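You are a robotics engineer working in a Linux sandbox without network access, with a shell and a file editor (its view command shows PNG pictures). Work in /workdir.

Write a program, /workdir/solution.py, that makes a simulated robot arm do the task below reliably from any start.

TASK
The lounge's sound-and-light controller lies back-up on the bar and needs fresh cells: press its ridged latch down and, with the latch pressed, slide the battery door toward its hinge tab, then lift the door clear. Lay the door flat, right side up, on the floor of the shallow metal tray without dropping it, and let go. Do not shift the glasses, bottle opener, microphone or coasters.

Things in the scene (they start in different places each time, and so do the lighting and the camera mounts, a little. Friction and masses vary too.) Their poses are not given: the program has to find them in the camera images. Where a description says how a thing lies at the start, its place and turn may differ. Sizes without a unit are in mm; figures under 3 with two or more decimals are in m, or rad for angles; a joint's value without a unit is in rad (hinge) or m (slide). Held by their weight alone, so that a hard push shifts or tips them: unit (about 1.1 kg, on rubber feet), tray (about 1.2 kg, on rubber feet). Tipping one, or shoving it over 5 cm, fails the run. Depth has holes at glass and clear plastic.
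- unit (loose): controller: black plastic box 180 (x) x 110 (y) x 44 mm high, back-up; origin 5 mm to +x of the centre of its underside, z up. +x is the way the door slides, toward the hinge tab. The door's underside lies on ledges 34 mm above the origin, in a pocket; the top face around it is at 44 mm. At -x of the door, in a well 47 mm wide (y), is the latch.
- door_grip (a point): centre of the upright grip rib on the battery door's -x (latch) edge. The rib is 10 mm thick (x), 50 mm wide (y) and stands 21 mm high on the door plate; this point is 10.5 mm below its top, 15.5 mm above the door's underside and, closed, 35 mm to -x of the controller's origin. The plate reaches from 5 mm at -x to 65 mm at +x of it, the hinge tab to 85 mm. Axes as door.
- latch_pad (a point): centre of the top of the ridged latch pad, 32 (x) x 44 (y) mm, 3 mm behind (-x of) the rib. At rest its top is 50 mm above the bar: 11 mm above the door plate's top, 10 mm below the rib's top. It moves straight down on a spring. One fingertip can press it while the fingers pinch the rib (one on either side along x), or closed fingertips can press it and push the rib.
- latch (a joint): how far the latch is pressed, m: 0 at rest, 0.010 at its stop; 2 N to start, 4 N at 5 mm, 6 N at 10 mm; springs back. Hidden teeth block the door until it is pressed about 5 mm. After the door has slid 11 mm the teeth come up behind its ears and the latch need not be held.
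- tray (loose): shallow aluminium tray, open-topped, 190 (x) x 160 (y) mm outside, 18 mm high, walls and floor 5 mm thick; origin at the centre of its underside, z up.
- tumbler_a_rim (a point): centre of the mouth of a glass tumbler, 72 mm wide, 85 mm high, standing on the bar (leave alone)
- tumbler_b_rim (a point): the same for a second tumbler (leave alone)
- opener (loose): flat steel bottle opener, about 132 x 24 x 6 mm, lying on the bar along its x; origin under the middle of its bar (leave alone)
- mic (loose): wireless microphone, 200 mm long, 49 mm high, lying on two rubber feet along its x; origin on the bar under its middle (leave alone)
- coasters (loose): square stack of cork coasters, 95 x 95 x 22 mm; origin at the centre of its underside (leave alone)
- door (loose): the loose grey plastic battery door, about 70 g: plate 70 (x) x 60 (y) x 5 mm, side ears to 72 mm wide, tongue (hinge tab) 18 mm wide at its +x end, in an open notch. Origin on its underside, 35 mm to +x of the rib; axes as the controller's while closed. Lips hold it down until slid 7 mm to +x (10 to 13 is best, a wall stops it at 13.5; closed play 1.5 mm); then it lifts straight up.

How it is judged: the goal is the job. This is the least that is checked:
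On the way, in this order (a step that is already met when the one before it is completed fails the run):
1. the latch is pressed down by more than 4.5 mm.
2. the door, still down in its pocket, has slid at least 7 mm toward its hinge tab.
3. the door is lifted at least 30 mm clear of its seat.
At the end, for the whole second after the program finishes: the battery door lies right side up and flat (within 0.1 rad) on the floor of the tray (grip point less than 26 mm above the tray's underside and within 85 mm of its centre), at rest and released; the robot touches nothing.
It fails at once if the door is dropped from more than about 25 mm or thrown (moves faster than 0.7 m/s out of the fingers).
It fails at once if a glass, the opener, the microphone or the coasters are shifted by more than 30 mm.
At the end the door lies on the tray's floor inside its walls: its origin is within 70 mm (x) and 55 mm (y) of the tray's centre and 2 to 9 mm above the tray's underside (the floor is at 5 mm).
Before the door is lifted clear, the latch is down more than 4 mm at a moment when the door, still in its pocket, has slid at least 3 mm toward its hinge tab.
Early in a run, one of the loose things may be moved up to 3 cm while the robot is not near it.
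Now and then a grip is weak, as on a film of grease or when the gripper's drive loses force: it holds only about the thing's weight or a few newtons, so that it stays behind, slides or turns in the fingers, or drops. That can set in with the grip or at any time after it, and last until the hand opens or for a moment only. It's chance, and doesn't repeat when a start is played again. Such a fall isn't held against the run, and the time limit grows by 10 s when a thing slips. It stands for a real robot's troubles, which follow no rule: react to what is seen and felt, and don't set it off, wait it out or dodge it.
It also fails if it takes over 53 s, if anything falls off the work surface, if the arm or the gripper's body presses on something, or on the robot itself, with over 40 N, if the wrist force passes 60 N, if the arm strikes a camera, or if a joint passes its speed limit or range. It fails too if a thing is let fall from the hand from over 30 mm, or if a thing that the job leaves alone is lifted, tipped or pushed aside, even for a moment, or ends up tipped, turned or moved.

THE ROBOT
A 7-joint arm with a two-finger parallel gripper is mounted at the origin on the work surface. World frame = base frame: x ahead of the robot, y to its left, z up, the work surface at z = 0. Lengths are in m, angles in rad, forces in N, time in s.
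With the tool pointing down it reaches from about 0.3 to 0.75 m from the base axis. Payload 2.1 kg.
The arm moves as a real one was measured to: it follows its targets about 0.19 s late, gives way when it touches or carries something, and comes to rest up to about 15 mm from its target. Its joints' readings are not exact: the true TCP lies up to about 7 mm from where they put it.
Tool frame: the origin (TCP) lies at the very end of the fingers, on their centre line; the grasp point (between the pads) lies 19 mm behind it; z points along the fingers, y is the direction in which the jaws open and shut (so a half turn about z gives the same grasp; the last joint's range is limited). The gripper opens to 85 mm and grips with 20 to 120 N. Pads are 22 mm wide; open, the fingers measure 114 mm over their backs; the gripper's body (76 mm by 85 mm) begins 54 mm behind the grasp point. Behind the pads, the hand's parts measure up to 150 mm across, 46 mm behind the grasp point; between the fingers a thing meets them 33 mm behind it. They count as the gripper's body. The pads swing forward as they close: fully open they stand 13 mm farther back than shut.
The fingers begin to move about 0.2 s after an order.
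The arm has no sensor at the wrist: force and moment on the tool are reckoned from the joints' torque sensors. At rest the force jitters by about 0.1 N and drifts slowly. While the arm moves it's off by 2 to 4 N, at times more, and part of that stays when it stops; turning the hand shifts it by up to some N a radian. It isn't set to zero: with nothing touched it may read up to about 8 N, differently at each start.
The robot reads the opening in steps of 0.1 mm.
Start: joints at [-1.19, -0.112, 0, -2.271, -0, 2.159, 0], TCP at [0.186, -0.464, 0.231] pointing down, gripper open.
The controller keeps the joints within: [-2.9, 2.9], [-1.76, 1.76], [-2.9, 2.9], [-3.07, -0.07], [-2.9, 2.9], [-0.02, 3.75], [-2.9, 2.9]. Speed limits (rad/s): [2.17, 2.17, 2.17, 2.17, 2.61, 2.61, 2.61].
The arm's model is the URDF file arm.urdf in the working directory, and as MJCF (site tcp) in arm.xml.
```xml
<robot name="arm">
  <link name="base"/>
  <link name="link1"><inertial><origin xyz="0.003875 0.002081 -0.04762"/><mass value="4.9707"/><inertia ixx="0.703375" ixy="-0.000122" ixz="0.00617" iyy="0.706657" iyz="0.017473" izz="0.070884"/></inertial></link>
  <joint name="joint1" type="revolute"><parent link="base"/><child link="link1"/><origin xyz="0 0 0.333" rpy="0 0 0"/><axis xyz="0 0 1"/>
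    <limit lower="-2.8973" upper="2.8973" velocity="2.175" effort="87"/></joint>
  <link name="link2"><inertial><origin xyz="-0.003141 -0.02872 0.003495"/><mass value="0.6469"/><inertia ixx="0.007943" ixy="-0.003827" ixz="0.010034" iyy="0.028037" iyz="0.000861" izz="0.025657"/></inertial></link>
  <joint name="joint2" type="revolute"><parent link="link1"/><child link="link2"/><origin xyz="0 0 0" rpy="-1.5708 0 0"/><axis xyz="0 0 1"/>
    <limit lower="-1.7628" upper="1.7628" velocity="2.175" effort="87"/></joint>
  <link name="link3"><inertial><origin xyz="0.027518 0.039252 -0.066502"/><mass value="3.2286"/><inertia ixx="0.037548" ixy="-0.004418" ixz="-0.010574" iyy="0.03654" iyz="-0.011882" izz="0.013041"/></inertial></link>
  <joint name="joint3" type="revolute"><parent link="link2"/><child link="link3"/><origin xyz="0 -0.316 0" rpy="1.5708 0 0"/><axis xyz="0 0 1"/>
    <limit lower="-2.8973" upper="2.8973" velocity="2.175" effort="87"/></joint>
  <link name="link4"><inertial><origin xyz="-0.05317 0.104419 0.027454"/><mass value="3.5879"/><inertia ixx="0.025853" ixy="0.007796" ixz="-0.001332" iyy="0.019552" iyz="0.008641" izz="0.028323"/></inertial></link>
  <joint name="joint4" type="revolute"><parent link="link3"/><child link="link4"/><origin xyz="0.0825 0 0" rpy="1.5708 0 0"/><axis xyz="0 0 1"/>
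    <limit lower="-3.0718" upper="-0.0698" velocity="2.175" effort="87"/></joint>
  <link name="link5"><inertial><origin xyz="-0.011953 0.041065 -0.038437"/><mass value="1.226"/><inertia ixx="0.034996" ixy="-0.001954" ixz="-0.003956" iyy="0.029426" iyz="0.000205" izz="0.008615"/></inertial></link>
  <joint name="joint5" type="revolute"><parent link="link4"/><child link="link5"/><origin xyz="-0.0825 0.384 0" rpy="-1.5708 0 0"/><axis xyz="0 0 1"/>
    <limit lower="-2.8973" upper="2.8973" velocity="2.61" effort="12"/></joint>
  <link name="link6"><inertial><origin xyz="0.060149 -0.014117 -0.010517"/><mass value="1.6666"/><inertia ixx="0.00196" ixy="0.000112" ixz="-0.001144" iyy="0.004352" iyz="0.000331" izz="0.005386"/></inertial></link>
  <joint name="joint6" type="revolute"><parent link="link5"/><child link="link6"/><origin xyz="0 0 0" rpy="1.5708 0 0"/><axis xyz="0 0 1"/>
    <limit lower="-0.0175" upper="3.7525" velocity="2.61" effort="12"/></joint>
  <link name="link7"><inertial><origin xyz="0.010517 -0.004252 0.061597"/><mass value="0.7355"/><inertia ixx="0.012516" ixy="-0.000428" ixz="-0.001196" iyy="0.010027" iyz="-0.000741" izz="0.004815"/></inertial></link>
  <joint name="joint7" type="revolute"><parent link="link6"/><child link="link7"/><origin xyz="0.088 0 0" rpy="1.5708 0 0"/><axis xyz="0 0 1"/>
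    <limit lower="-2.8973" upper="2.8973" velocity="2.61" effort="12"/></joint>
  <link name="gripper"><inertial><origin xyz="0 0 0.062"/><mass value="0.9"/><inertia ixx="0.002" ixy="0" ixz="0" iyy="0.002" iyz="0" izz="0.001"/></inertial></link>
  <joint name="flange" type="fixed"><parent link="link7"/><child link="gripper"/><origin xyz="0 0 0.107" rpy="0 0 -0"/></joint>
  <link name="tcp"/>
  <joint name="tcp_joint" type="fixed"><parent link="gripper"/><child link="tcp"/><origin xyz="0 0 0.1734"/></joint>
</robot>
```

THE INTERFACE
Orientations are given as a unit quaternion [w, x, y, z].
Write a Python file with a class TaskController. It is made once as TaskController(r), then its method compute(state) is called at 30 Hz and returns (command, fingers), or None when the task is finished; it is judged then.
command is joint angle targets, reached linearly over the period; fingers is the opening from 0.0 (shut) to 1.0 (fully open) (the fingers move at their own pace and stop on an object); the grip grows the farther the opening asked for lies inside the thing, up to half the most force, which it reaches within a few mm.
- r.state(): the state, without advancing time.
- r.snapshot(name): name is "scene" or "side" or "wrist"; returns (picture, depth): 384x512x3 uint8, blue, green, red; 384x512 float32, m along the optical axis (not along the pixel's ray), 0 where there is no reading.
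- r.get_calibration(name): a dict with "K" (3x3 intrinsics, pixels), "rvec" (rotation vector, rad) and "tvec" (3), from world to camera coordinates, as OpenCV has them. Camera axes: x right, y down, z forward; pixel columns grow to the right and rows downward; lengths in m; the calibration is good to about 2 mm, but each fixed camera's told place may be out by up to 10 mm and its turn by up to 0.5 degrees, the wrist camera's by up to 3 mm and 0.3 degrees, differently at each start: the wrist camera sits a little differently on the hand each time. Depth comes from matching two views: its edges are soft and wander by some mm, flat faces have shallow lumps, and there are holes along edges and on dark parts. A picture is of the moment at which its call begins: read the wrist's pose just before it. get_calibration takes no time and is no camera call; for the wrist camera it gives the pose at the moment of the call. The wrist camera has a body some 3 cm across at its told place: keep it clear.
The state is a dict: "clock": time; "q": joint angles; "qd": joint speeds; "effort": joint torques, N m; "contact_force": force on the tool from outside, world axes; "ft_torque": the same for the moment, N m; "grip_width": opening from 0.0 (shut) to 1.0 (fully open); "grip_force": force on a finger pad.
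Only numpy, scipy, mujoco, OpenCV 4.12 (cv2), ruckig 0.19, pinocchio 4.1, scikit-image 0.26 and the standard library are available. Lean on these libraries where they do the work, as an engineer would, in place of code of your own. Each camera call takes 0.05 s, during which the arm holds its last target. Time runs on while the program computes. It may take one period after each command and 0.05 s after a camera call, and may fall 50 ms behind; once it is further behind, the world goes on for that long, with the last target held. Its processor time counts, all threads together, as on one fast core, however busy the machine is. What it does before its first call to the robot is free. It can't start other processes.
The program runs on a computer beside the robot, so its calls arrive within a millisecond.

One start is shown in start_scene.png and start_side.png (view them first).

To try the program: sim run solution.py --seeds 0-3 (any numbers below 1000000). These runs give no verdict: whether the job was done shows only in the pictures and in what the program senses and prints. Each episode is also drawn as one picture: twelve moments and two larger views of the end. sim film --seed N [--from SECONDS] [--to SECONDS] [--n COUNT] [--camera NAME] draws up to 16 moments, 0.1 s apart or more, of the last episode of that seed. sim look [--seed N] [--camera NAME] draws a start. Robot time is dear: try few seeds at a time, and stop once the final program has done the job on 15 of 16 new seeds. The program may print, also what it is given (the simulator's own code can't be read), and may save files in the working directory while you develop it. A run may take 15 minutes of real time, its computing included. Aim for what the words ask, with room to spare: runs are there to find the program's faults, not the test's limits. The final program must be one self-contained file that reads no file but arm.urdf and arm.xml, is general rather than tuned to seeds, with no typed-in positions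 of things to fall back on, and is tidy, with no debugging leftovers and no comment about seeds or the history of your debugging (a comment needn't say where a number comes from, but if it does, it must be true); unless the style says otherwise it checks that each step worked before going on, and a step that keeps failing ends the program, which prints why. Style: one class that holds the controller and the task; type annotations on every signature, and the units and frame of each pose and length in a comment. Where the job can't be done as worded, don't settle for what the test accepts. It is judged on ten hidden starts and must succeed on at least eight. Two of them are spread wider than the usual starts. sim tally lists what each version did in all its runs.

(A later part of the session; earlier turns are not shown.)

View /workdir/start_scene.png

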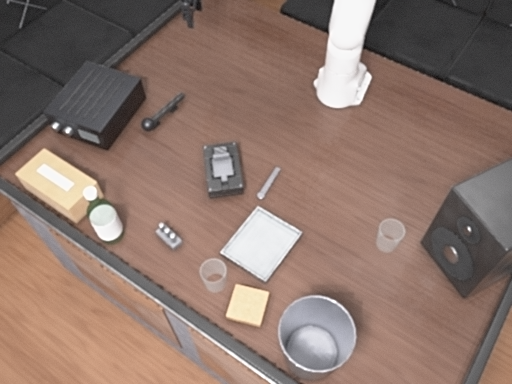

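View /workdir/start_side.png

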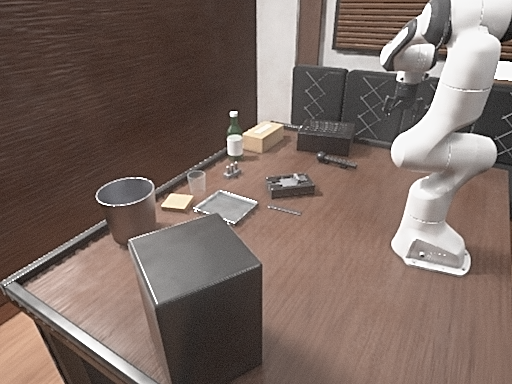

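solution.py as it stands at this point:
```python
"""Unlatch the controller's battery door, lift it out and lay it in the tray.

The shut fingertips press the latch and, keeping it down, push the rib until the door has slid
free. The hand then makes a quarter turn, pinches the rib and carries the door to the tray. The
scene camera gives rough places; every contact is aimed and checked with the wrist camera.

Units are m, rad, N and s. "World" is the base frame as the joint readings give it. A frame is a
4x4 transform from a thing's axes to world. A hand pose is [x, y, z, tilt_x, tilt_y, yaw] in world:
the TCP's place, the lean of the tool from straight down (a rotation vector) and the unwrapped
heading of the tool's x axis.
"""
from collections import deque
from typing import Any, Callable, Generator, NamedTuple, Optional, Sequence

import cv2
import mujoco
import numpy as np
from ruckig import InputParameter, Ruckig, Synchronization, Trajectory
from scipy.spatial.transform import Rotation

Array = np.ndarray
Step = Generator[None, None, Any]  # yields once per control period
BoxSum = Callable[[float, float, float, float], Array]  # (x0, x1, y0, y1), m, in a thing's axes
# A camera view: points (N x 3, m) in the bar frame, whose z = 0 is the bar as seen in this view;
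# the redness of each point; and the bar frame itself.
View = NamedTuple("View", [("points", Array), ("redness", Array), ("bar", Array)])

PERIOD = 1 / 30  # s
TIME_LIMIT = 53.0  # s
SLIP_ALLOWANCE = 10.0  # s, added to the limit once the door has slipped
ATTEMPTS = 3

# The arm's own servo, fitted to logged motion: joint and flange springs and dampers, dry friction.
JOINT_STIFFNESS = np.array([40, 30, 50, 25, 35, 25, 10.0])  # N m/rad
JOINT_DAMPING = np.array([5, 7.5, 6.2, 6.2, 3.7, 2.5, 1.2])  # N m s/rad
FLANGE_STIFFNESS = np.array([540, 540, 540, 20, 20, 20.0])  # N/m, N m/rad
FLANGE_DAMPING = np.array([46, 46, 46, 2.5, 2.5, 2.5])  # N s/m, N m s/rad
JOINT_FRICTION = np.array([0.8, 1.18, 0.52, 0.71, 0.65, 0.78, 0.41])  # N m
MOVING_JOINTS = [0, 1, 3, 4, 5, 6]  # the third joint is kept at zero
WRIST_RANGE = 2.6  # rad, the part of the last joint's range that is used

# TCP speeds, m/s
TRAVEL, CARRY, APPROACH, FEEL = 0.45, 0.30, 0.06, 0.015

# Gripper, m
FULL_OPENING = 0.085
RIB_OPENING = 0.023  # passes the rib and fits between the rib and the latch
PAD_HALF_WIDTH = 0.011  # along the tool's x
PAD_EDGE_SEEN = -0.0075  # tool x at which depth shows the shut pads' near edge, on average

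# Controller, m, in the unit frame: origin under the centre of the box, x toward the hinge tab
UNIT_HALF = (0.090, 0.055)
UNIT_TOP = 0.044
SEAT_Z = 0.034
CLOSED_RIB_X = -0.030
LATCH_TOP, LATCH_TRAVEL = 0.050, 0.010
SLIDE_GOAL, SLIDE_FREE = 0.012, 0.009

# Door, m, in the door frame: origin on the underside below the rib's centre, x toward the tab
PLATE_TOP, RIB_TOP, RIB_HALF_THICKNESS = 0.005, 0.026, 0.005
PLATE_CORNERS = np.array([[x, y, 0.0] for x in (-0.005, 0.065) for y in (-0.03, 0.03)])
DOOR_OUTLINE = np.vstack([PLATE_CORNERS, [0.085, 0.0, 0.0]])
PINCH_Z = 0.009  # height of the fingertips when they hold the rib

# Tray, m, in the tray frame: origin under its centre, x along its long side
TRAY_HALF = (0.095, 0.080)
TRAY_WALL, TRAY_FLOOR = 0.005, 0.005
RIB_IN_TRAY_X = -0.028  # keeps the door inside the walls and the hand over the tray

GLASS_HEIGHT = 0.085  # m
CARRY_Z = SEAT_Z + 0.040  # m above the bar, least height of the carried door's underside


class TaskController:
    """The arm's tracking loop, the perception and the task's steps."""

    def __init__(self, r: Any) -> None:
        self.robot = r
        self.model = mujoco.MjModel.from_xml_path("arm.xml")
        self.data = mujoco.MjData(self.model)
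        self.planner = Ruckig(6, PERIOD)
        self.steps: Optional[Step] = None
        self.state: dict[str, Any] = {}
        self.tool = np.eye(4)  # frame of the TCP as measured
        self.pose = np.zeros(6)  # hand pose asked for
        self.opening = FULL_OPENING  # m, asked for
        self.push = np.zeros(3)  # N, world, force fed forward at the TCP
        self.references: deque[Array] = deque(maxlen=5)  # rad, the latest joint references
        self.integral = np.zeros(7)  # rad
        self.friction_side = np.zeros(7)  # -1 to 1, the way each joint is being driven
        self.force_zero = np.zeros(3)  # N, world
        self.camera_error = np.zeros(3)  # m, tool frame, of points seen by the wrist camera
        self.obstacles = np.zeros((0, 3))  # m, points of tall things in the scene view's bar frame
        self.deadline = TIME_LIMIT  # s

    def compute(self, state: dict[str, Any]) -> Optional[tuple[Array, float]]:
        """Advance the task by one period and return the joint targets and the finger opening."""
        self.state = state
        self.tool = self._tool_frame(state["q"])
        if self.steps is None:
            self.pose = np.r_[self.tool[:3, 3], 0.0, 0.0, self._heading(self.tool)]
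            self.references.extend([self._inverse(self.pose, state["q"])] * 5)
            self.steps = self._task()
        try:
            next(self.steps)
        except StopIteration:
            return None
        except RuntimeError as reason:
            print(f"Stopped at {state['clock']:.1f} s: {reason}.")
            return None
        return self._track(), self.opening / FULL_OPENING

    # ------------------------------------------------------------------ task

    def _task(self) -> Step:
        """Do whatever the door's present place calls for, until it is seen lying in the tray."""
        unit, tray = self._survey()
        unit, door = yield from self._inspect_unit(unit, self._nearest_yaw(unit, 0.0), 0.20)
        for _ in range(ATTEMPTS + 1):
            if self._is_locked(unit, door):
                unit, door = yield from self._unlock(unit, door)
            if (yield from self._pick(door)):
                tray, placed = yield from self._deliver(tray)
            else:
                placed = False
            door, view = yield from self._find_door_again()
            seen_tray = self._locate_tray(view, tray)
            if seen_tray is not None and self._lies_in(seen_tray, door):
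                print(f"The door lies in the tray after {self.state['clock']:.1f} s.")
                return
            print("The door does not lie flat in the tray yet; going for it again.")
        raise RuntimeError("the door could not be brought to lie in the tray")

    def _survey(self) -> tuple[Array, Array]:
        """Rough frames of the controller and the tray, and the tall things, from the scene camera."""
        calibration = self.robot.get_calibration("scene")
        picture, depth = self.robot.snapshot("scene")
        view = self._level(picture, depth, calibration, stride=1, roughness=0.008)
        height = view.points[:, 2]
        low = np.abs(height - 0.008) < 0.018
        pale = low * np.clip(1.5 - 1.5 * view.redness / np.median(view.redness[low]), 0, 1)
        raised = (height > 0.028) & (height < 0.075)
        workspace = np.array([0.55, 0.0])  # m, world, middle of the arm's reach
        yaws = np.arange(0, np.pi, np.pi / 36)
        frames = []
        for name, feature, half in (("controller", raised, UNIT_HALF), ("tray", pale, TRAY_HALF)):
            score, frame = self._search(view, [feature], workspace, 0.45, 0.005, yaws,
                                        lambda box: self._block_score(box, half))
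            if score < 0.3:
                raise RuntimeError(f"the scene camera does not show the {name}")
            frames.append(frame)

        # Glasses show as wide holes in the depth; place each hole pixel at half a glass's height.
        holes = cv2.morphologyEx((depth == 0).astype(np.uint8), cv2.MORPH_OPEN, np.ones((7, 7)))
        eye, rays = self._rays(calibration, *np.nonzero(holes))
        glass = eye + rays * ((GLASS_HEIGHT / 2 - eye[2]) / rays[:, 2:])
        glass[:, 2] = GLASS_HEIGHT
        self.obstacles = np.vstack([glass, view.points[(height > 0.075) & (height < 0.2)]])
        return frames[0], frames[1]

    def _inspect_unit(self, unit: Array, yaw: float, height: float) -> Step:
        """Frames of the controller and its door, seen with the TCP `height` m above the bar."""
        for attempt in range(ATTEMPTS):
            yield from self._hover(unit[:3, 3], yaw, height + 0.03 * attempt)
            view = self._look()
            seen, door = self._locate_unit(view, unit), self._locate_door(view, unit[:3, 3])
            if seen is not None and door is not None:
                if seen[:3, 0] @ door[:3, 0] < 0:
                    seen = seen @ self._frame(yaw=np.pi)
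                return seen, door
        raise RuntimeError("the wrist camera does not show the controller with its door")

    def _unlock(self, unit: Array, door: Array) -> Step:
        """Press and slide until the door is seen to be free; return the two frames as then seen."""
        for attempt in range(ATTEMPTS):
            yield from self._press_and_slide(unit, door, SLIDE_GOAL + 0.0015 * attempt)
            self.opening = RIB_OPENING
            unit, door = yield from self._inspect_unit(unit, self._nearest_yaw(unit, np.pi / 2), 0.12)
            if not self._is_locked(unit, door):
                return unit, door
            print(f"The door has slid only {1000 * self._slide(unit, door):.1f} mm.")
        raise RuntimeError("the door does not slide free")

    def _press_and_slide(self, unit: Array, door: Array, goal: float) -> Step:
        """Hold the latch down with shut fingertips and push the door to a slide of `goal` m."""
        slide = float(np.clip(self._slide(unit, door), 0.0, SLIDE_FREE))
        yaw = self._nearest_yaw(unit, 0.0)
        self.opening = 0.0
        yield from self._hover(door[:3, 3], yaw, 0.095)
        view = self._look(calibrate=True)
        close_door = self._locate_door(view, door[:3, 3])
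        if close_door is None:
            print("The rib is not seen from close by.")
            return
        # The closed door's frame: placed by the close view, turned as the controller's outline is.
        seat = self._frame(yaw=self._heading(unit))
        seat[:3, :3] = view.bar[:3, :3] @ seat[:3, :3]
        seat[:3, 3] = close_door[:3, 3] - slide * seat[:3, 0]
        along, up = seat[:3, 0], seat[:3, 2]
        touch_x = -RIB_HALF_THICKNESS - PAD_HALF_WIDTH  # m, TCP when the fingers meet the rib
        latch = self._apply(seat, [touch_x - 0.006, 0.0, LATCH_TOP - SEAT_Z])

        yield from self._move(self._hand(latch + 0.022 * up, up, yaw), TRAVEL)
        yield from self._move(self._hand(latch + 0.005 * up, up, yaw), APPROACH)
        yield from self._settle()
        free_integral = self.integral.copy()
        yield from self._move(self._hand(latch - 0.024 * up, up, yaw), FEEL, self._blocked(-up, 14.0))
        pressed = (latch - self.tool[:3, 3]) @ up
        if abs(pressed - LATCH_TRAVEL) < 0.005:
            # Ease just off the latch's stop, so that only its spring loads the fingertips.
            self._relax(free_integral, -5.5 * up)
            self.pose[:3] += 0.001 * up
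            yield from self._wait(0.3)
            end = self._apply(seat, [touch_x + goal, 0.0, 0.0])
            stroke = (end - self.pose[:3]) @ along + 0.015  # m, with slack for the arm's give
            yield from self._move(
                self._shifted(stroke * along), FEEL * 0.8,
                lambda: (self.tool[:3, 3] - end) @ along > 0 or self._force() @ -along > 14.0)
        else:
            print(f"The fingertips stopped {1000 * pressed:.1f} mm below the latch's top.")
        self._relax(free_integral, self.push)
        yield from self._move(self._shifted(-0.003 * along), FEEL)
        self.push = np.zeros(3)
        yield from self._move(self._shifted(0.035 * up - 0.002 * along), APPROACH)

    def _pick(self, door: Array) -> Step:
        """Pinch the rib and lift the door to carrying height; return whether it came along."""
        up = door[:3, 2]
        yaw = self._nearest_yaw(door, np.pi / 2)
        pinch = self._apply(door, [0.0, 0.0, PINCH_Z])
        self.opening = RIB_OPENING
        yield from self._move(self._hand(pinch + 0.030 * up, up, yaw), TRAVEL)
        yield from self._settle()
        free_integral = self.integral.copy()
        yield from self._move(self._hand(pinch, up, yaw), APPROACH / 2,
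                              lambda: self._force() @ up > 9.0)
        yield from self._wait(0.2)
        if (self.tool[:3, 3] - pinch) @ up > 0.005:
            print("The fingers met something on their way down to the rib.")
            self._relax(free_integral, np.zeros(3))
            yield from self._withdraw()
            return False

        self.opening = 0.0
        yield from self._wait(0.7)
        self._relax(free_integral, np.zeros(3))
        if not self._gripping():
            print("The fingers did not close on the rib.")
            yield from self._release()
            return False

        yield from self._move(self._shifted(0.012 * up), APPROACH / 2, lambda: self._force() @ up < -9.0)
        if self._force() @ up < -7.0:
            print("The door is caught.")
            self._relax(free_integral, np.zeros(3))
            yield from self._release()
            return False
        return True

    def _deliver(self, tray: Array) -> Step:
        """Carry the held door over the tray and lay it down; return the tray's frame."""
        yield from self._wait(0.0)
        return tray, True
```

```bash
cd /workdir; cat > solution.py <<'E'
"""Unlatch the controller's battery door, lift it out and lay it in the tray.

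The shut fingertips press the latch and, keeping it down, push the rib until the door has slid
free. The hand then makes a quarter turn, pinches the rib and carries the door to the tray. The
scene camera gives rough places; every contact is aimed and checked with the wrist camera.

Units are m, rad, N and s. "World" is the base frame as the joint readings give it. A "frame" is a
4x4 transform (m) from a thing's axes to world. A "pose" is [x, y, z, tilt_x, tilt_y, yaw] in world
(m, rad): the TCP's place, the tool's lean from straight down as a rotation vector, and the
unwrapped heading of the tool's x axis. Points and directions are in world unless said otherwise.
"""
from collections import deque, namedtuple
from typing import Any, Callable, Generator, Optional, Sequence

import cv2
import mujoco
import numpy as np
from ruckig import ControlInterface, InputParameter, OutputParameter, Result, Ruckig
from scipy.spatial.transform import Rotation

Array = np.ndarray
Step = Generator[None, None, Any]  # yields once per control period
BoxSum = Callable[[float, float, float, float], Array]  # of x0, x1, y0, y1: m, in a thing's axes
# A camera view: points (N x 3, m) in the bar frame, the redness of each, and the bar frame, whose
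# z = 0 is the bar's top as this view shows it.
View = namedtuple("View", ["points", "redness", "bar"])

PERIOD = 1 / 30  # s
ATTEMPTS = 3
Z_AXIS = np.array([0.0, 0.0, 1.0])

# A model of the arm's own servo: springs and dampers at the joints and the flange, dry friction.
JOINT_STIFFNESS = np.array([40, 30, 50, 25, 35, 25, 10.0])  # N m/rad
JOINT_DAMPING = np.array([5, 7.5, 6.2, 6.2, 3.7, 2.5, 1.2])  # N m s/rad
FLANGE_STIFFNESS = np.array([540, 540, 540, 20, 20, 20.0])  # N/m, N m/rad
FLANGE_DAMPING = np.array([46, 46, 46, 2.5, 2.5, 2.5])  # N s/m, N m s/rad
JOINT_FRICTION = np.array([0.8, 1.18, 0.52, 0.71, 0.65, 0.78, 0.41])  # N m
MOVING_JOINTS = [0, 1, 3, 4, 5, 6]  # the third joint is kept at zero
WRIST_RANGE = 2.5  # rad, the part of the last joint's range that is used

TRAVEL, CARRY, APPROACH, FEEL = 0.40, 0.28, 0.06, 0.015  # m/s, TCP speeds
TURN = 1.3  # rad/s

# Hand, m, in the tool frame
FULL_OPENING = 0.085
RIB_OPENING = 0.023  # passes the rib and fits between the rib and the latch
PAD_HALF_WIDTH = 0.011  # along x
PAD_EDGE_SEEN = -0.0075  # x at which a true camera shows the shut pads' near edge

# Controller, m, in the unit frame: origin under the centre of the box, x toward the hinge tab
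UNIT_HALF = (0.090, 0.055)
UNIT_TOP = 0.044
SEAT_Z = 0.034
CLOSED_RIB_X = -0.030
LATCH_TOP, LATCH_TRAVEL = 0.050, 0.010
SLIDE_GOAL, SLIDE_FREE = 0.012, 0.009

# Door, m, in the door frame: origin on the underside below the rib's centre, x toward the tab
PLATE_TOP, RIB_TOP, RIB_HALF_THICKNESS = 0.005, 0.026, 0.005
DOOR_OUTLINE = np.array([[x, y, 0.0] for x in (-0.005, 0.065) for y in (-0.036, 0.036)]
                        + [[0.085, 0.0, 0.0]])
DOOR_MIDDLE = (0.035, 0.0, 0.0)
PINCH_Z = 0.009  # height of the fingertips when they hold the rib

# Tray, m, in the tray frame: origin under its centre, x along its long side
TRAY_HALF = (0.095, 0.080)
TRAY_WALL, TRAY_FLOOR = 0.005, 0.005
RIB_OFF_CENTRE = 0.028  # along x; keeps the door inside the walls and the hand over the tray

GLASS_HEIGHT = 0.085  # m
CARRY_Z = SEAT_Z + 0.040  # m above the bar, least height of the carried door's underside


class TaskController:
    """The task's steps, the perception and the arm's tracking loop."""

    def __init__(self, r: Any) -> None:
        self.robot = r
        self.model = mujoco.MjModel.from_xml_path("arm.xml")
        self.data = mujoco.MjData(self.model)
        self.steps: Optional[Step] = None
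        self.state: dict[str, Any] = {}

        self.tool = np.eye(4)  # frame of the TCP as measured
        self.pose = np.zeros(6)  # pose asked for
        self.opening = FULL_OPENING  # m, asked for
        self.push = np.zeros(3)  # N, world, force fed forward at the TCP
        self.references: deque[Array] = deque(maxlen=5)  # rad, the latest joint references
        self.integral = np.zeros(7)  # rad
        self.free_integral = np.zeros(7)  # rad, its value when last at rest out of contact
        self.friction_side = np.zeros(7)  # -1 to 1, the way each joint is being driven
        self.force_zero = np.zeros(3)  # N, world

        self.camera_error = np.zeros(3)  # m, tool frame, of the points the wrist camera gives
        self.obstacles = np.zeros((0, 3))  # m, points on tall things; z is height above the bar
        self.bar, self.unit, self.door, self.tray = (np.eye(4) for _ in range(4))  # latest frames
        self.grip = np.eye(4)  # m, transform from the held door's axes to the tool's

    def compute(self, state: dict[str, Any]) -> Optional[tuple[Array, float]]:
        """Advance the task by one period; return the joint targets and the finger opening."""
        self.state = state
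        self.tool = self._forward(state["q"])
        if self.steps is None:
            self.pose = np.r_[self.tool[:3, 3], 0.0, 0.0, self._heading(self.tool)]
            self.references.extend([self._inverse(state["q"])] * self.references.maxlen)
            self.steps = self._task()
        try:
            next(self.steps)
        except StopIteration:
            return None
        except RuntimeError as reason:
            print(f"Stopped at {state['clock']:.1f} s: {reason}.")
            return None
        return self._track(), self.opening / FULL_OPENING

    # ---------------------------------------------------------------- task

    def _task(self) -> Step:
        """Do what the door's present place calls for, until it is seen lying in the tray."""
        self._survey()
        yield from self._inspect_unit(self._nearest_yaw(self.unit, 0.0), 0.22)
        for _ in range(ATTEMPTS + 1):
            if self._is_locked():
                yield from self._unlock()
            else:
                yield from self._find_door(self._nearest_yaw(self.door, np.pi / 2), 0.085)
            if (yield from self._pinch()):
                if (yield from self._lift()) and (yield from self._carry()):
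                    yield from self._lay_down()
            yield from self._release()
            yield from self._find_door(self.pose[5], 0.15)
            if self._is_in_tray():
                print(f"The door lies in the tray after {self.state['clock']:.1f} s.")
                return
            print("The door does not lie flat in the tray yet.")
        raise RuntimeError("the door could not be brought to lie in the tray")

    def _inspect_unit(self, yaw: float, height: float) -> Step:
        """Locate the controller and its door in one view, from `height` m above the bar."""
        for attempt in range(ATTEMPTS):
            yield from self._hover(self.unit[:3, 3], yaw, height + 0.04 * attempt)
            view = self._look()
            unit, door = self._locate_unit(view), self._locate_door(view, self.unit[:3, 3])
            if unit is not None and door is not None:
                backwards = unit[:3, 0] @ door[:3, 0] < 0
                self.unit, self.door = unit @ self._frame(yaw=np.pi * backwards), door
                return
        raise RuntimeError("the wrist camera does not show the controller with its door")

    def _find_door(self, yaw: float, height: float) -> Step:
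        """Look for the door from `height` m above where it was last, then from higher up."""
        last = self._apply(self.door, DOOR_MIDDLE)
        for attempt in range(ATTEMPTS):
            yield from self._hover(last, yaw, min(last[2], SEAT_Z) + height + 0.08 * attempt)
            view = self._look()
            door = self._locate_door(view, last)
            if door is not None:
                unit, tray = self._locate_unit(view), self._locate_tray(view)
                self.door = door
                self.unit = self.unit if unit is None else unit
                self.tray = self.tray if tray is None else tray
                return
        raise RuntimeError("the door is not seen lying right side up")

    def _unlock(self) -> Step:
        """Press the latch and slide the door until the door is seen to be free."""
        for attempt in range(ATTEMPTS):
            yaw = self._nearest_yaw(self.unit, 0.0)
            seat = yield from self._aim_at_seat(yaw)
            if (yield from self._press_latch(seat, yaw)):
                yield from self._slide_door(seat, SLIDE_GOAL + 0.0015 * attempt)
            yield from self._leave_latch(seat)
            self.opening = RIB_OPENING
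            yield from self._inspect_unit(self._nearest_yaw(self.unit, np.pi / 2), 0.12)
            if not self._is_locked():
                return
            print(f"The door has slid only {1000 * self._door_offset()[0]:.1f} mm.")
        raise RuntimeError("the door does not slide free")

    def _aim_at_seat(self, yaw: float) -> Step:
        """Shut the fingers above the rib; return the frame that the door has when closed."""
        slide = float(np.clip(self._door_offset()[0], 0.0, SLIDE_FREE))  # m
        self.opening = 0.0
        for attempt in range(ATTEMPTS):
            yield from self._hover(self.door[:3, 3], yaw, 0.10 + 0.02 * attempt)
            view = self._look(calibrate=self._width() < 0.002)
            door = self._locate_door(view, self.door[:3, 3])
            if door is not None:
                seat = view.bar @ self._frame(yaw=self._heading(self.unit))
                seat[:3, 3] = door[:3, 3] - slide * seat[:3, 0]
                return seat
        raise RuntimeError("the wrist camera does not show the rib from close by")

    def _press_latch(self, seat: Array, yaw: float) -> Step:
        """Press the latch to its stop and ease just off it; return whether it went down."""
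        up = seat[:3, 2]
        pad = self._apply(seat, [-RIB_HALF_THICKNESS - 0.006 - PAD_HALF_WIDTH, 0.0,
                                 LATCH_TOP - SEAT_Z])
        yield from self._move(self._pose(pad + 0.022 * up, up, yaw), TRAVEL)
        yield from self._move(self._pose(pad + 0.006 * up, up, yaw), APPROACH)
        yield from self._settle()
        yield from self._move(self._pose(pad - 0.026 * up, up, yaw), FEEL, self._blocked(-up))
        excess = (pad - self.tool[:3, 3]) @ up - LATCH_TRAVEL  # m, beyond the expected stop
        if abs(excess) > 0.006:
            print(f"The fingertips stopped {-1000 * excess:+.1f} mm above the latch's stop.")
            return False
        self.camera_error[2] -= excess
        self._relax(push=-5.5 * up)
        yield from self._move(self._shifted(0.001 * up), FEEL)
        yield from self._wait(0.2)
        return True

    def _slide_door(self, seat: Array, goal: float) -> Step:
        """Draw the fingertips along the pressed latch until they have pushed the door `goal` m."""
        along = seat[:3, 0]
        end = self._apply(seat, [goal - RIB_HALF_THICKNESS - PAD_HALF_WIDTH, 0.0, 0.0])
        stroke = (end - self.pose[:3]) @ along + 0.015  # m, with slack for the arm's give
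        yield from self._move(
            self._shifted(stroke * along), 0.8 * FEEL,
            lambda: (self.tool[:3, 3] - end) @ along > 0 or -self._force() @ along > 14.0)

    def _leave_latch(self, seat: Array) -> Step:
        """Back away from the rib, so as not to drag the door up, and rise."""
        along, up = seat[:3, 0], seat[:3, 2]
        self._relax(push=self.push)
        yield from self._move(self._shifted(-0.004 * along), FEEL)
        self.push = np.zeros(3)
        yield from self._move(self._shifted(0.035 * up - 0.002 * along), APPROACH)

    def _pinch(self) -> Step:
        """Bring the fingers down astride the rib and close them; return whether they hold it."""
        up = self.door[:3, 2]
        yaw = self._nearest_yaw(self.door, np.pi / 2)
        tips = self._apply(self.door, [0.0, 0.0, PINCH_Z])
        self.opening = RIB_OPENING
        yield from self._move(self._pose(tips + 0.030 * up, up, yaw), TRAVEL)
        yield from self._settle()
        yield from self._move(self._pose(tips, up, yaw), APPROACH / 2,
                              lambda: self._force() @ up > 9.0)
        yield from self._wait(0.2)
        if (self.tool[:3, 3] - tips) @ up > 0.006:
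            print("The fingers met something on their way down to the rib.")
            return False
        self.opening = 0.0
        yield from self._wait(0.65)
        self._relax()
        self.grip = np.linalg.inv(self.tool) @ self.door
        self.grip[1, 3] = 0.0  # closing centres the rib between the pads
        if not self._holding():
            print("The fingers did not close on the rib.")
        return self._holding()

    def _lift(self) -> Step:
        """Lift the door clear of everything on its way; return whether it came along."""
        up = self.door[:3, 2]
        caught = yield from self._move(self._shifted(0.012 * up), APPROACH / 2,
                                       lambda: self._force() @ up < -9.0)
        if caught:
            print("The door is caught.")
            self._relax()
            return False
        rise = self._carry_height() - self._apply(np.linalg.inv(self.bar), self.door[:3, 3])[2]
        tips = self.pose[:3] + (rise - 0.012) * self.bar[:3, 2]
        yield from self._move(self._pose(tips, self.bar[:3, 2], self.pose[5]), CARRY / 2, self._lost)
        yield from self._wait(0.15)
        return self._check_grip(self._look())

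    def _carry(self) -> Step:
        """Bring the door over the tray and locate the tray anew; return whether it is still held."""
        yaw = self._nearest_yaw(self.tray, np.pi / 2)
        for attempt in range(ATTEMPTS):
            pose = self._pose_over_tray(yaw, self._carry_height() + 0.05 * attempt)
            yield from self._move(pose, CARRY, self._lost)
            yield from self._wait(0.15)
            view = self._look()
            if not self._check_grip(view):
                return False
            tray = self._locate_tray(view)
            if tray is not None:
                self.tray = tray
                return True
        raise RuntimeError("the wrist camera does not show the tray")

    def _lay_down(self) -> Step:
        """Lower the door until it rests on the tray's floor."""
        up = self.tray[:3, 2]
        yaw = self._nearest_yaw(self.tray, np.pi / 2)
        yield from self._move(self._pose_over_tray(yaw, 0.030), CARRY / 2, self._lost)
        if self._holding():
            self.force_zero = self.state["contact_force"].copy()
            yield from self._move(self._pose_over_tray(yaw, TRAY_FLOOR + 0.006), APPROACH,
                                  lambda: self._lost() or self._force() @ up > 9.0)
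        if self._holding():
            yield from self._move(self._pose_over_tray(yaw, TRAY_FLOOR - 0.006), FEEL,
                                  lambda: self._lost() or self._force() @ up > 5.0)
        self.door = self.tool @ self.grip

    def _release(self) -> Step:
        """Open the fingers and draw them back past the rib's top."""
        self._relax()
        self.opening = RIB_OPENING + 0.004
        for _ in range(round(1.5 / PERIOD)):
            yield
            if self._width() > RIB_OPENING:
                break
        else:
            raise RuntimeError("the fingers do not open")
        yield from self._move(self._shifted(-0.030 * self.tool[:3, 2]), 1.5 * APPROACH)
        self.opening = FULL_OPENING * 0.6

    # ---------------------------------------------------------------- checks and targets

    def _door_offset(self) -> Array:
        """The door's displacement from its closed place: m, unit frame."""
        return (np.linalg.inv(self.unit) @ self.door)[:3, 3] - [CLOSED_RIB_X, 0.0, SEAT_Z]

    def _is_locked(self) -> bool:
        """Whether the door is down in its pocket and has not slid far enough to lift."""
        slide, aside, above = self._door_offset()
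        seated = abs(aside) < 0.006 and abs(above) < 0.004 and self.door[:3, 0] @ self.unit[:3, 0] > 0.98
        return bool(seated and -0.006 < slide < SLIDE_FREE)

    def _is_in_tray(self) -> bool:
        """Whether the door lies flat on the tray's floor, inside the walls."""
        door = np.linalg.inv(self.tray) @ self.door  # m, door axes to tray axes
        inside = np.abs(self._apply(door, DOOR_OUTLINE)[:, :2]) < np.array(TRAY_HALF) - TRAY_WALL + 0.003
        on_floor = abs(self._apply(door, DOOR_MIDDLE)[2] - TRAY_FLOOR) < 0.004
        return bool(inside.all() and on_floor and door[2, 2] > np.cos(0.07))

    def _width(self) -> float:
        """The fingers' opening, m."""
        return self.state["grip_width"] * FULL_OPENING

    def _holding(self) -> bool:
        """Whether the closing fingers have stopped on something as thick as the rib."""
        return 0.005 < self._width() < 0.017

    def _lost(self) -> bool:
        """Whether the door has left the fingers; follows the door's frame for as long as it has not."""
        if self._holding():
            self.door = self.tool @ self.grip
        return not self._holding()

    def _check_grip(self, view: View) -> bool:
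        """Measure how the door sits in the fingers; return whether it is still there."""
        door = None if self._lost() else self._fit_plate(view, self.door, 0.020)
        if door is None:
            print("The door has slipped from the fingers.")
            return False
        self.door, self.grip = door, np.linalg.inv(self.tool) @ door
        return True

    def _carry_height(self) -> float:
        """Height (m above the bar) at which the door's underside clears the way to the tray."""
        start = self._apply(self.door, DOOR_MIDDLE)[:2]
        way = self.tray[:2, 3] - start
        offsets = self.obstacles[:, :2] - start
        share = np.clip(offsets @ way / (way @ way + 1e-9), 0, 1)
        near = np.linalg.norm(offsets - share[:, None] * way, axis=1) < 0.09
        return max(CARRY_Z, self.obstacles[near, 2].max(initial=0.0) + 0.025)

    def _pose_over_tray(self, yaw: float, height: float) -> Array:
        """The pose that holds the door level over the tray, its underside `height` m above the bar."""
        upright = self._orientation(np.r_[np.zeros(5), yaw]) @ self.grip[:3, :3]  # the door's axes
        up = self.bar[:3, 2] + Z_AXIS - upright[:, 2]
        pose = self._pose(np.zeros(3), up / np.linalg.norm(up), yaw)
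        rib = self.tray[:3, 3] - RIB_OFF_CENTRE * np.r_[upright[:2, 0], 0.0]
        rib[2] += height - self._apply(np.linalg.inv(self.bar), rib)[2]
        pose[:3] = rib - self._orientation(pose) @ self.grip[:3, 3]
        return pose

    def _nearest_yaw(self, frame: Array, offset: float) -> float:
        """The handiest yaw (rad) that lays the tool's x along `frame`'s x turned by `offset`."""
        azimuth = np.arctan2(frame[1, 3], frame[0, 3])
        yaws = self._heading(frame) + offset + np.pi * np.arange(-3, 4)
        yaws = yaws[np.abs(yaws - azimuth) < WRIST_RANGE]
        return float(yaws[np.argmin(np.abs(yaws - self.pose[5]) + 0.7 * np.abs(yaws - azimuth))])

    # ---------------------------------------------------------------- perception

    def _survey(self) -> None:
        """Find the controller, the tray and the tall things, roughly, with the scene camera."""
        calibration = self.robot.get_calibration("scene")
        picture, depth = self.robot.snapshot("scene")
        rows, columns = np.nonzero(depth)
        eye, rays = self._rays(calibration, rows, columns)
        view = self._level(eye + rays * depth[rows, columns, None], picture[rows, columns], 0.008)
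        height = view.points[:, 2]
        raised = (height > 0.028) & (height < 0.075)
        low = np.abs(height - 0.008) < 0.018
        pale = low * np.clip(1.5 - 1.5 * view.redness / np.median(view.redness[low]), 0, 1)
        workspace = np.array([0.5, 0.0, 0.0])  # m, middle of the arm's reach
        frames = []
        for name, feature, half in (("controller", raised, UNIT_HALF), ("tray", pale, TRAY_HALF)):
            score, frame = self._search(view, [feature], workspace, 0.48, 0.005,
                                        np.arange(0, np.pi, np.pi / 36), self._block_score(half))
            if score < 0.3:
                raise RuntimeError(f"the scene camera does not show the {name}")
            frame[:3, :3], frame[2, 3] = self._frame(yaw=self._heading(frame))[:3, :3], 0.0
            frames.append(frame)
        self.unit, self.tray = frames

        # Glasses show as wide holes in the depth; each hole pixel is placed at half their height.
        holes = cv2.morphologyEx((depth == 0).astype(np.uint8), cv2.MORPH_OPEN, np.ones((7, 7)))
        eye, rays = self._rays(calibration, *np.nonzero(holes))
        glass = eye + rays * (GLASS_HEIGHT / 2 - eye[2]) / rays[:, 2:]
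        glass[:, 2] = GLASS_HEIGHT
        tall = view.points[(height > 0.09) & (height < 0.2)]
        self.obstacles = np.vstack([glass, tall])

    def _look(self, calibrate: bool = False) -> View:
        """Take a wrist view; if asked, first measure the camera's error on the shut fingertips."""
        calibration = self.robot.get_calibration("wrist")
        picture, depth = self.robot.snapshot("wrist")
        rows, columns = (2 * index for index in np.nonzero(depth[::2, ::2]))
        eye, rays = self._rays(calibration, rows, columns)
        points = eye + rays * depth[rows, columns, None]
        if calibrate:
            x, y, z = self._apply(np.linalg.inv(self.tool), points).T  # m, tool frame
            tips = (np.abs(x + 0.008) < 0.008) & (np.abs(y) < 0.02) & (np.abs(z + 0.02) < 0.01)
            if tips.sum() > 50:
                middle = np.percentile(y[tips], [5, 95]).mean()
                edge = np.median(x[tips & (np.abs(y - middle) < 0.005)])
                self.camera_error[:2] = np.clip([edge - PAD_EDGE_SEEN, middle], -0.005, 0.005)
        view = self._level(points - self.tool[:3, :3] @ self.camera_error, picture[rows, columns], 0.002)
        self.bar = view.bar
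        return view

    def _level(self, points: Array, colours: Array, roughness: float) -> View:
        """Fit the bar's plane to its wood-coloured points (scatter `roughness`, m); make a view."""
        blue, _, red = colours.astype(np.float32).T
        redness = (red - blue) / (red + 10)
        low = (np.abs(points[:, 2]) < 0.035) & (np.linalg.norm(points[:, :2], axis=1) < 0.9)
        if low.sum() < 500:
            raise RuntimeError("the camera does not show the bar")
        wood = points[low & (redness >= np.percentile(redness[low], 80) / 2)][::4]
        bar = self._fit_plane(wood, roughness)
        return View(self._apply(np.linalg.inv(bar), points), redness, bar)

    def _locate_unit(self, view: View) -> Optional[Array]:
        """The controller's frame from the outline of its top, near where it was last seen."""
        height = view.points[:, 2]
        yaws = self._heading(self.unit) + np.arange(-0.42, 0.43, 0.06)
        score, rough = self._search(view, [(height > 0.028) & (height < 0.075)], self.unit[:3, 3],
                                    0.06, 0.004, yaws, self._block_score(UNIT_HALF))
        if score < 0.5:
            return None
        local = self._apply(np.linalg.inv(rough) @ view.bar, view.points)  # m, rough unit frame
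        top = local[(np.abs(local[:, 2] - UNIT_TOP) < 0.004)
                    & (np.abs(local[:, :2]) < np.array(UNIT_HALF) + 0.008).all(axis=1)]
        if len(top) < 500:
            return None
        yaw = (np.radians(cv2.minAreaRect(top[:, :2].astype(np.float32))[2]) + np.pi / 4) % (np.pi / 2)
        turn = self._frame(yaw=yaw - np.pi / 4)
        first, last = np.percentile(top @ turn[:3, :3], [0.5, 99.5], axis=0)[:, :2]
        if np.abs((last - first) / 2 - UNIT_HALF).max() > 0.004:
            return None
        return rough @ turn @ self._frame([*(first + last) / 2, 0.0])

    def _locate_door(self, view: View, near: Array) -> Optional[Array]:
        """The frame of the door lying right side up within 0.15 m of the point `near`."""
        view = view._replace(points=view.points[view.points[:, 2] < 0.085], redness=None)
        height = view.points[:, 2]
        score, rough = self._search(view, [height, height ** 2], near, 0.15, 0.003,
                                    np.arange(0, 2 * np.pi, np.pi / 18), self._door_score)
        if score < -0.016:
            return None
        x, y, z = self._apply(np.linalg.inv(rough) @ view.bar, view.points).T
        on_plate = (np.abs(x - 0.03) < 0.015) & (np.abs(y) < 0.015)
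        door = self._fit_plate(view, rough @ self._frame([0, 0, np.median(z[on_plate]) - PLATE_TOP]), 0.015)
        if door is None:
            return None
        local = self._apply(np.linalg.inv(door) @ view.bar, view.points)  # m, rough door frame
        rib = local[(np.abs(local - [0.0, 0.0, RIB_TOP]) < [0.014, 0.036, 0.005]).all(axis=1)]
        if len(rib) < 40:
            return None
        turn = self._frame(yaw=-np.arctan(np.polyfit(rib[:, 1], rib[:, 0], 1)[0]))
        first, last = np.percentile(rib @ turn[:3, :3], [4, 96], axis=0)[:, :2]
        if np.abs(last - first - [0.009, 0.046]).max() > 0.007:
            return None
        return door @ turn @ self._frame([*(first + last) / 2, 0.0])

    def _fit_plate(self, view: View, rough: Array, tolerance: float) -> Optional[Array]:
        """Correct a rough door frame's height and tilt from the plate, if within `tolerance` m."""
        local = self._apply(np.linalg.inv(rough) @ view.bar, view.points)  # m, rough door frame
        plate = local[(np.abs(local - [0.039, 0.0, PLATE_TOP]) < [0.018, 0.021, tolerance]).all(axis=1)]
        if len(plate) < 60:
            return None
        return rough @ self._fit_plane(plate, 0.0015) @ self._frame([0.0, 0.0, -PLATE_TOP])

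    def _locate_tray(self, view: View) -> Optional[Array]:
        """The tray's frame from whatever part of its rim is seen, near where it was last seen."""
        view = view._replace(points=view.points[view.points[:, 2] < 0.035], redness=None)
        rim = (view.points[:, 2] > 0.009) & (view.points[:, 2] < 0.023)
        yaws = self._heading(self.tray) + np.arange(-0.44, 0.45, 0.04)
        score, tray = self._search(view, [rim], self.tray[:3, 3], 0.06, 0.003, yaws, self._rim_score)
        return tray if score > 0.15 else None

    def _search(self, view: View, features: Sequence[Array], centre: Array, reach: float, cell: float,
                yaws: Array, score: Callable[[BoxSum], Array]) -> tuple[float, Array]:
        """The best score and frame on the bar within `reach` m of the point `centre`.

        The points' features are averaged in a top-down grid of `cell` m. For each yaw, `score` rates
        every place at once from box sums: the area seen (m^2), then each feature's integral.
        """
        origin = np.r_[self._apply(np.linalg.inv(view.bar), centre)[:2], 0.0]  # m, bar frame
        span, margin = round(reach / cell), round(0.15 / cell)
        half = span + margin
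        size = 2 * half + 1
        index = np.rint((view.points[:, :2] - origin[:2]) / cell).astype(int) + half
        inside = ((index >= 0) & (index < size)).all(axis=1)
        flat = index[inside, 1] * size + index[inside, 0]
        count = np.bincount(flat, minlength=size ** 2)
        layers = [count > 0] + [np.bincount(flat, feature[inside], size ** 2) / np.maximum(count, 1)
                                for feature in features]
        grid = np.stack(layers, axis=-1).reshape(size, size, -1).astype(np.float32) * cell ** 2

        def box(x0: float, x1: float, y0: float, y1: float) -> Array:
            left, right, near, far = (slice(margin + shift, margin + shift + 2 * span + 1) for shift
                                      in np.rint(np.array([x0, x1, y0, y1]) / cell).astype(int))
            return sums[far, right] - sums[far, left] - sums[near, right] + sums[near, left]

        best = (-np.inf, np.eye(4))
        for yaw in yaws:
            turn = cv2.getRotationMatrix2D((half, half), float(np.degrees(yaw)), 1.0)
            turn[:, 2] -= 0.5  # box edges lie between cells
            sums = cv2.integral(cv2.warpAffine(grid, turn, (size, size)))
            rating = score(box)
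            row, column = np.unravel_index(np.argmax(rating), rating.shape)
            if rating[row, column] > best[0]:
                place = self._frame([(column - span) * cell, (row - span) * cell, 0.0])
                best = (float(rating[row, column]), view.bar @ self._frame(origin, yaw) @ place)
        return best

    @staticmethod
    def _block_score(half: tuple[float, float]) -> Callable[[BoxSum], Array]:
        """Rate a rectangle of half sizes `half` (m) by the feature's cover in it less that around it."""
        (a, b), border = half, 0.02

        def score(box: BoxSum) -> Array:
            inner = box(-a, a, -b, b)[..., 1]
            outer = box(-a - border, a + border, -b - border, b + border)[..., 1] - inner
            return inner / (4 * a * b) - outer / (4 * border * (a + b + border))
        return score

    @staticmethod
    def _rim_score(box: BoxSum) -> Array:
        """Rate a tray by the share of its rim that is seen at rim height, less that seen elsewhere."""
        a, b = TRAY_HALF
        wide, outer, inner, floor = (box(-a - grow, a + grow, -b - grow, b + grow)
                                     for grow in (0.012, 0.001, -0.005, -0.017))
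        rim, beside = outer - inner, wide - outer + inner - floor
        return (1.5 * rim[..., 1] - 0.5 * rim[..., 0] - 0.2 * beside[..., 1]) / (4 * (a + b) * 0.006)

    @staticmethod
    def _door_score(box: BoxSum) -> Array:
        """Rate a door by how little (m, negated) the heights differ from a rib on a flat plate."""
        def patch(x0: float, x1: float, y0: float, y1: float) -> tuple[Array, Array, Array]:
            area, first, second = np.moveaxis(box(x0, x1, y0, y1), -1, 0)
            mean = first / (area + 1e-9)
            spread = np.sqrt(np.maximum(second / (area + 1e-9) - mean ** 2, 0))
            return mean, spread, area < 0.4 * (x1 - x0) * (y1 - y0)

        rib, rib_spread, rib_unseen = patch(-0.003, 0.003, -0.021, 0.021)
        near, near_spread, near_unseen = patch(0.012, 0.033, -0.024, 0.024)
        far, far_spread, far_unseen = patch(0.033, 0.054, -0.024, 0.024)
        misfit = np.abs(rib - (2 * near - far) - (RIB_TOP - PLATE_TOP))
        misfit += rib_spread + near_spread + far_spread + (rib_unseen | near_unseen | far_unseen)
        for flank in ((-0.018, -0.009, -0.021, 0.021), (-0.003, 0.003, 0.030, 0.039),
                      (-0.003, 0.003, -0.039, -0.030)):
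            misfit += np.maximum(patch(*flank)[0] - (rib - 0.008), 0)
        return -misfit

    @staticmethod
    def _rays(calibration: dict[str, Array], rows: Array, columns: Array) -> tuple[Array, Array]:
        """The camera's place (m) and the pixels' rays, each scaled to 1 m along the optical axis."""
        to_camera = cv2.Rodrigues(np.asarray(calibration["rvec"], float))[0]
        pixels = np.column_stack([columns, rows, np.ones(len(rows))])
        return -to_camera.T @ calibration["tvec"], pixels @ (np.linalg.inv(calibration["K"]).T @ to_camera)

    @staticmethod
    def _fit_plane(points: Array, roughness: float) -> Array:
        """The transform that lays z = 0 on most of `points` (m), ignoring those off by `roughness` m."""
        design = np.column_stack([points[:, :2], np.ones(len(points))])
        residual = points[:, 2] - np.median(points[:, 2])
        for _ in range(5):
            keep = np.abs(residual) <= max(roughness, 1.5 * np.median(np.abs(residual)))
            slope_x, slope_y, level = fit = np.linalg.lstsq(design[keep], points[keep, 2], rcond=None)[0]
            residual = points[:, 2] - design @ fit
        plane = np.eye(4)
        plane[:3, :3] = Rotation.align_vectors([-slope_x, -slope_y, 1.0], Z_AXIS)[0].as_matrix()
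        plane[2, 3] = level
        return plane

    # ---------------------------------------------------------------- motion

    def _hover(self, point: Array, yaw: float, height: float) -> Step:
        """Hold the TCP at z = `height` m where the camera sees `point` clear of the fingers."""
        lead = 0.056 - 0.14 * height  # m, along the tool's x
        place = np.r_[point[:2] + lead * np.array([np.cos(yaw), np.sin(yaw)]), height]
        yield from self._move(self._pose(place, Z_AXIS, yaw), TRAVEL)
        yield from self._wait(0.25)

    def _move(self, goal: Array, speed: float, until: Optional[Callable[[], bool]] = None) -> Step:
        """Go straight to the pose `goal` at `speed` m/s; brake and return True once `until` holds."""
        start, change = self.pose.copy(), goal - self.pose
        swing = np.arctan2(goal[1], goal[0]) - np.arctan2(start[1], start[0])  # rad, about the base
        length = max(np.linalg.norm(change[:3]), 1e-4)
        angle = max(np.linalg.norm(change[3:]), abs(change[5] - swing), 1e-4)
        planner, path, progress = Ruckig(1, PERIOD), InputParameter(1), OutputParameter(1)
        path.current_position, path.target_position = [0.0], [1.0]
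        path.max_velocity = [min(speed / length, TURN / angle)]
        path.max_acceleration = [min(0.9 / length, 3.5 / angle)]
        path.max_jerk = [min(5.0 / length, 20.0 / angle)]
        result, stopped = Result.Working, False
        while result == Result.Working:
            if until is not None and not stopped and until():
                path.control_interface, stopped = ControlInterface.Velocity, True
            result = planner.update(path, progress)
            progress.pass_to_input(path)
            self.pose = start + progress.new_position[0] * change
            yield
        return stopped

    @staticmethod
    def _wait(duration: float) -> Step:
        """Hold the pose for `duration` s."""
        for _ in range(round(duration / PERIOD)):
            yield

    def _settle(self) -> Step:
        """Come to rest on the pose, out of contact, and take the force's zero there."""
        yield from self._wait(0.2)
        for _ in range(round(0.8 / PERIOD)):
            if np.linalg.norm(self.tool[:3, 3] - self.pose[:3]) < 0.001:
                break
            yield
        self.force_zero = self.state["contact_force"].copy()
        self.free_integral = self.integral.copy()

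    def _force(self) -> Array:
        """Force on the tool since the last zeroing: N, world."""
        return self.state["contact_force"] - self.force_zero

    def _blocked(self, direction: Array) -> Callable[[], bool]:
        """A test of whether the TCP, driven along `direction`, has come up against a hard stop."""
        travel: deque[float] = deque(maxlen=6)  # m

        def test() -> bool:
            travel.append(self.tool[:3, 3] @ direction)
            resistance = -self._force() @ direction
            return resistance > 15.0 or (resistance > 7.0 and travel[-1] - travel[0] < 0.0005)
        return test

    def _relax(self, push: Optional[Array] = None) -> None:
        """Accept the TCP's present place and drop any wound-up force, keeping `push` (N, world)."""
        self.pose[:3] = self.tool[:3, 3]
        self.references.extend([self._inverse(self.references[-1])] * self.references.maxlen)
        self.integral = self.free_integral.copy()
        self.friction_side = np.zeros(7)
        self.push = np.zeros(3) if push is None else push

    def _track(self) -> Array:
        """Joint targets (rad) that make the soft, sticky arm follow the pose asked for."""
        self.references.append(self._inverse(self.references[-1]))
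        due, _, before, now, after = self.references  # `due` allows for the servo's delay
        velocity = (after - before) / (2 * PERIOD)
        acceleration = (after - 2 * now + before) / PERIOD ** 2
        error = due - self.state["q"]
        excess = error - np.clip(error, -0.0003, 0.0003)
        self.friction_side = np.clip(self.friction_side + (velocity + 2 * excess) * PERIOD / 0.001, -1, 1)
        self.integral += 2.5 * PERIOD * np.clip(excess, -0.005, 0.005)

        self.data.qpos[:] = self.state["q"]
        mujoco.mj_forward(self.model, self.data)
        flange, tip, inertial = np.zeros((6, 7)), np.zeros((3, 7)), np.zeros(7)
        mujoco.mj_jacBody(self.model, self.data, flange[:3], flange[3:], self.model.body("gripper").id)
        mujoco.mj_jacSite(self.model, self.data, tip, None, self.model.site("tcp").id)
        mujoco.mj_mulM(self.model, self.data, inertial, acceleration)
        stiffness = np.diag(JOINT_STIFFNESS) + flange.T * FLANGE_STIFFNESS @ flange
        damping = np.diag(JOINT_DAMPING) + flange.T * FLANGE_DAMPING @ flange
        torque = inertial + damping @ velocity + 0.9 * JOINT_FRICTION * self.friction_side + self.push @ tip
        target = now + self.integral + 0.7 * error + np.linalg.solve(stiffness, torque)
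        return np.clip(target, self.model.jnt_range[:, 0] + 0.05, self.model.jnt_range[:, 1] - 0.05)

    # ---------------------------------------------------------------- geometry

    def _forward(self, joints: Array) -> Array:
        """The TCP's frame at `joints` (rad)."""
        self.data.qpos[:] = joints
        mujoco.mj_kinematics(self.model, self.data)
        mujoco.mj_comPos(self.model, self.data)
        frame = self._frame(self.data.site("tcp").xpos)
        frame[:3, :3] = self.data.site("tcp").xmat.reshape(3, 3)
        return frame

    def _inverse(self, guess: Array) -> Array:
        """Joint angles (rad) near `guess` for the pose asked for."""
        joints, jacobian, goal = np.zeros(7), np.zeros((6, 7)), self._orientation(self.pose)
        joints[MOVING_JOINTS] = guess[MOVING_JOINTS]
        for _ in range(3):
            frame = self._forward(joints)
            mujoco.mj_jacSite(self.model, self.data, jacobian[:3], jacobian[3:], self.model.site("tcp").id)
            error = np.r_[self.pose[:3] - frame[:3, 3], Rotation.from_matrix(goal @ frame[:3, :3].T).as_rotvec()]
            joints[MOVING_JOINTS] += np.linalg.solve(jacobian[:, MOVING_JOINTS], error)
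        if np.abs(joints - guess).max() > 0.1:
            raise RuntimeError("the pose asked for is out of the arm's reach")
        return joints

    def _shifted(self, offset: Array) -> Array:
        """The pose asked for, moved by `offset` (m, world)."""
        return self.pose + np.r_[offset, 0.0, 0.0, 0.0]

    @staticmethod
    def _pose(point: Array, up: Array, yaw: float) -> Array:
        """The pose with the TCP at `point` (m) and the fingers pointing against the direction `up`."""
        return np.r_[point, Rotation.align_vectors(up, Z_AXIS)[0].as_rotvec()[:2], yaw]

    @staticmethod
    def _orientation(pose: Array) -> Array:
        """The tool's axes in world (3x3) at `pose`."""
        lean = Rotation.from_rotvec([pose[3], pose[4], 0.0])
        return (lean * Rotation.from_euler("ZX", [pose[5], np.pi])).as_matrix()

    @staticmethod
    def _frame(place: Sequence[float] = (0.0, 0.0, 0.0), yaw: float = 0.0) -> Array:
        """The transform that turns by `yaw` (rad) about z and then shifts by `place` (m)."""
        frame = np.eye(4)
        frame[:2, :2] = [[np.cos(yaw), -np.sin(yaw)], [np.sin(yaw), np.cos(yaw)]]
        frame[:3, 3] = place
        return frame

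    @staticmethod
    def _heading(frame: Array) -> float:
        """The direction of a frame's x axis about the world's z, rad."""
        return float(np.arctan2(frame[1, 0], frame[0, 0]))

    @staticmethod
    def _apply(transform: Array, points: Any) -> Array:
        """One point or rows of points (m) carried through a 4x4 transform."""
        return np.asarray(points) @ transform[:3, :3].T + transform[:3, 3]
E
cat > dev/t1.py <<'E'
import sys,pickle,glob,time,numpy as np
sys.path.insert(0,'.')
import solution as S
np.set_printoptions(precision=2,suppress=True,linewidth=200)
class R:
    def get_calibration(s,n):return s.c
    def snapshot(s,n):return s.i,s.d
def ff(F): return None if F is None else np.r_[F[:3,3]*1000,np.degrees([S.TaskController._heading(F),F[0,2],F[1,2]])]
def load(c,r,sh):
    r.i,r.d,r.c,st=sh;c.tool=c._forward(st['q']);c.state=st
if __name__=='__main__':
  for f in sorted(glob.glob('data/p1_*')):
    log,sh=pickle.load(open(f,'rb'));r=R();c=S.TaskController(r);load(c,r,sh['scene']);t=time.time();c._survey();print(f,ff(c.unit),ff(c.tray),time.time()-t,len(c.obstacles))
    for k in ['hi','mid','mid3','lo','tray']:
        load(c,r,sh[k]);t=time.time();v=c._look(k=='lo');t1=time.time();u=c._locate_unit(v);t2=time.time();d=c._locate_door(v,c.unit[:3,3]);t3=time.time();T=c._locate_tray(v);t4=time.time()
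        print(k,ff(u),ff(d),ff(T),c.camera_error*1000,np.diff([t,t1,t2,t3,t4]))
        if u is not None and d is not None: print('      rel',ff(np.linalg.inv(u)@d))
E
OMP_NUM_THREADS=1 python dev/t1.py
```

```text
data/p1_485_100.pkl [484.32  98.01   0.   140.     0.     0.  ] [ 482.39 -181.61    0.     75.      0.      0.  ] 0.10190749168395996 10754
hi [501.3   87.33   3.02 138.66  -0.6    0.74] [478.43 107.95  36.59 -40.55  -1.12   0.93] None [0. 0. 0.] [0.01 0.01 0.04 0.01]
      rel [  30.24   -0.28   34.06 -179.21    0.52    0.2 ]
mid [500.39  89.92   3.17 138.95  -0.61   0.55] [477.19 110.04  36.83 -41.11  -0.82   0.83] None [0. 0. 0.] [0.01 0.01 0.05 0.01]
      rel [ 30.23   0.07  34.1  179.95   0.33  -0.07]
mid3 [500.61  89.96   3.14 138.59  -0.6    0.55] [476.19 109.29  37.07 -38.8   -0.62   0.57] None [0. 0. 0.] [0.01 0.01 0.05 0.01]
      rel [  30.61    1.67   34.38 -177.39    0.03   -0.01]
lo [499.34  89.56   3.09 139.31  -0.6    0.48] None None [ 0.47 -0.3   0.  ] [0.01 0.01 0.05 0.01]
tray None None None [ 0.47 -0.3   0.  ] [0.01 0.   0.04 0.01]
data/p1_510_170.pkl [511.59 172.86   0.   130.     0.     0.  ] [ 560.96 -180.4     0.     95.      0.      0.  ] 0.09888648986816406 11102
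hi [528.84 167.4    3.21 130.55  -1.04   0.89] [507.95 190.9   36.73 -49.    -1.35   1.05] None [0. 0. 0.] [0.01 0.01 0.05 0.01]
      rel [  30.64    0.47   34.26 -179.56    0.32    0.13]
mid [528.53 169.49   3.81 130.82  -1.03   0.72] [507.57 192.7   37.69 -49.53  -1.01   0.71] None [0. 0. 0.] [0.01 0.01 0.05 0.01]
      rel [ 30.53   0.5   34.53 179.65  -0.02  -0.01]
mid3 [528.99 168.28   3.82 130.83  -1.03   0.72] [507.56 192.66  37.71 -50.66  -1.16   0.55] None [0. 0. 0.] [0.01 0.01 0.05 0.01]
      rel [ 31.73   0.08  34.57 178.51  -0.04   0.22]
lo [527.01 168.11   3.82 131.29  -1.01   0.67] None None [ 0.49 -0.73  0.  ] [0.01 0.01 0.05 0.01]
tray None None None [ 0.49 -0.73  0.  ] [0.01 0.   0.04 0.01]
data/p1_515_-279.pkl [ 517.69 -279.3     0.     45.      0.      0.  ] [630.01 215.01   0.    -0.     0.     0.  ] 0.09731459617614746 10672
hi [ 506.19 -291.92    3.     46.88   -0.07    1.32] [ 485.09 -313.43   37.9    46.74   -0.44    1.5 ] None [0. 0. 0.] [0.01 0.01 0.04 0.01]
      rel [-30.68   0.12  34.41  -0.14  -0.12   0.4 ]
mid [ 506.05 -289.95    2.65   47.46   -0.08    1.21] [ 484.49 -310.38   37.55   46.81   -0.19    1.18] None [0. 0. 0.] [0.01 0.01 0.05 0.01]
      rel [-30.14   1.55  34.49  -0.65  -0.1    0.06]
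mid3 [ 506.01 -289.88    2.64   47.34   -0.07    1.21] [ 485.26 -311.1    37.46   45.54   -0.24    1.14] None [0. 0. 0.] [0.01 0.01 0.05 0.01]
      rel [-30.18   0.36  34.39  -1.81  -0.17   0.08]
lo [ 507.58 -286.64    2.69   46.86   -0.09    1.16] None None [-0.28  2.06  0.  ] [0.01 0.01 0.05 0.01]
tray None None [659.32 198.88   3.98  -2.28  -1.05   1.03] [-0.28  2.06  0.  ] [0.01 0.   0.04 0.01]
```

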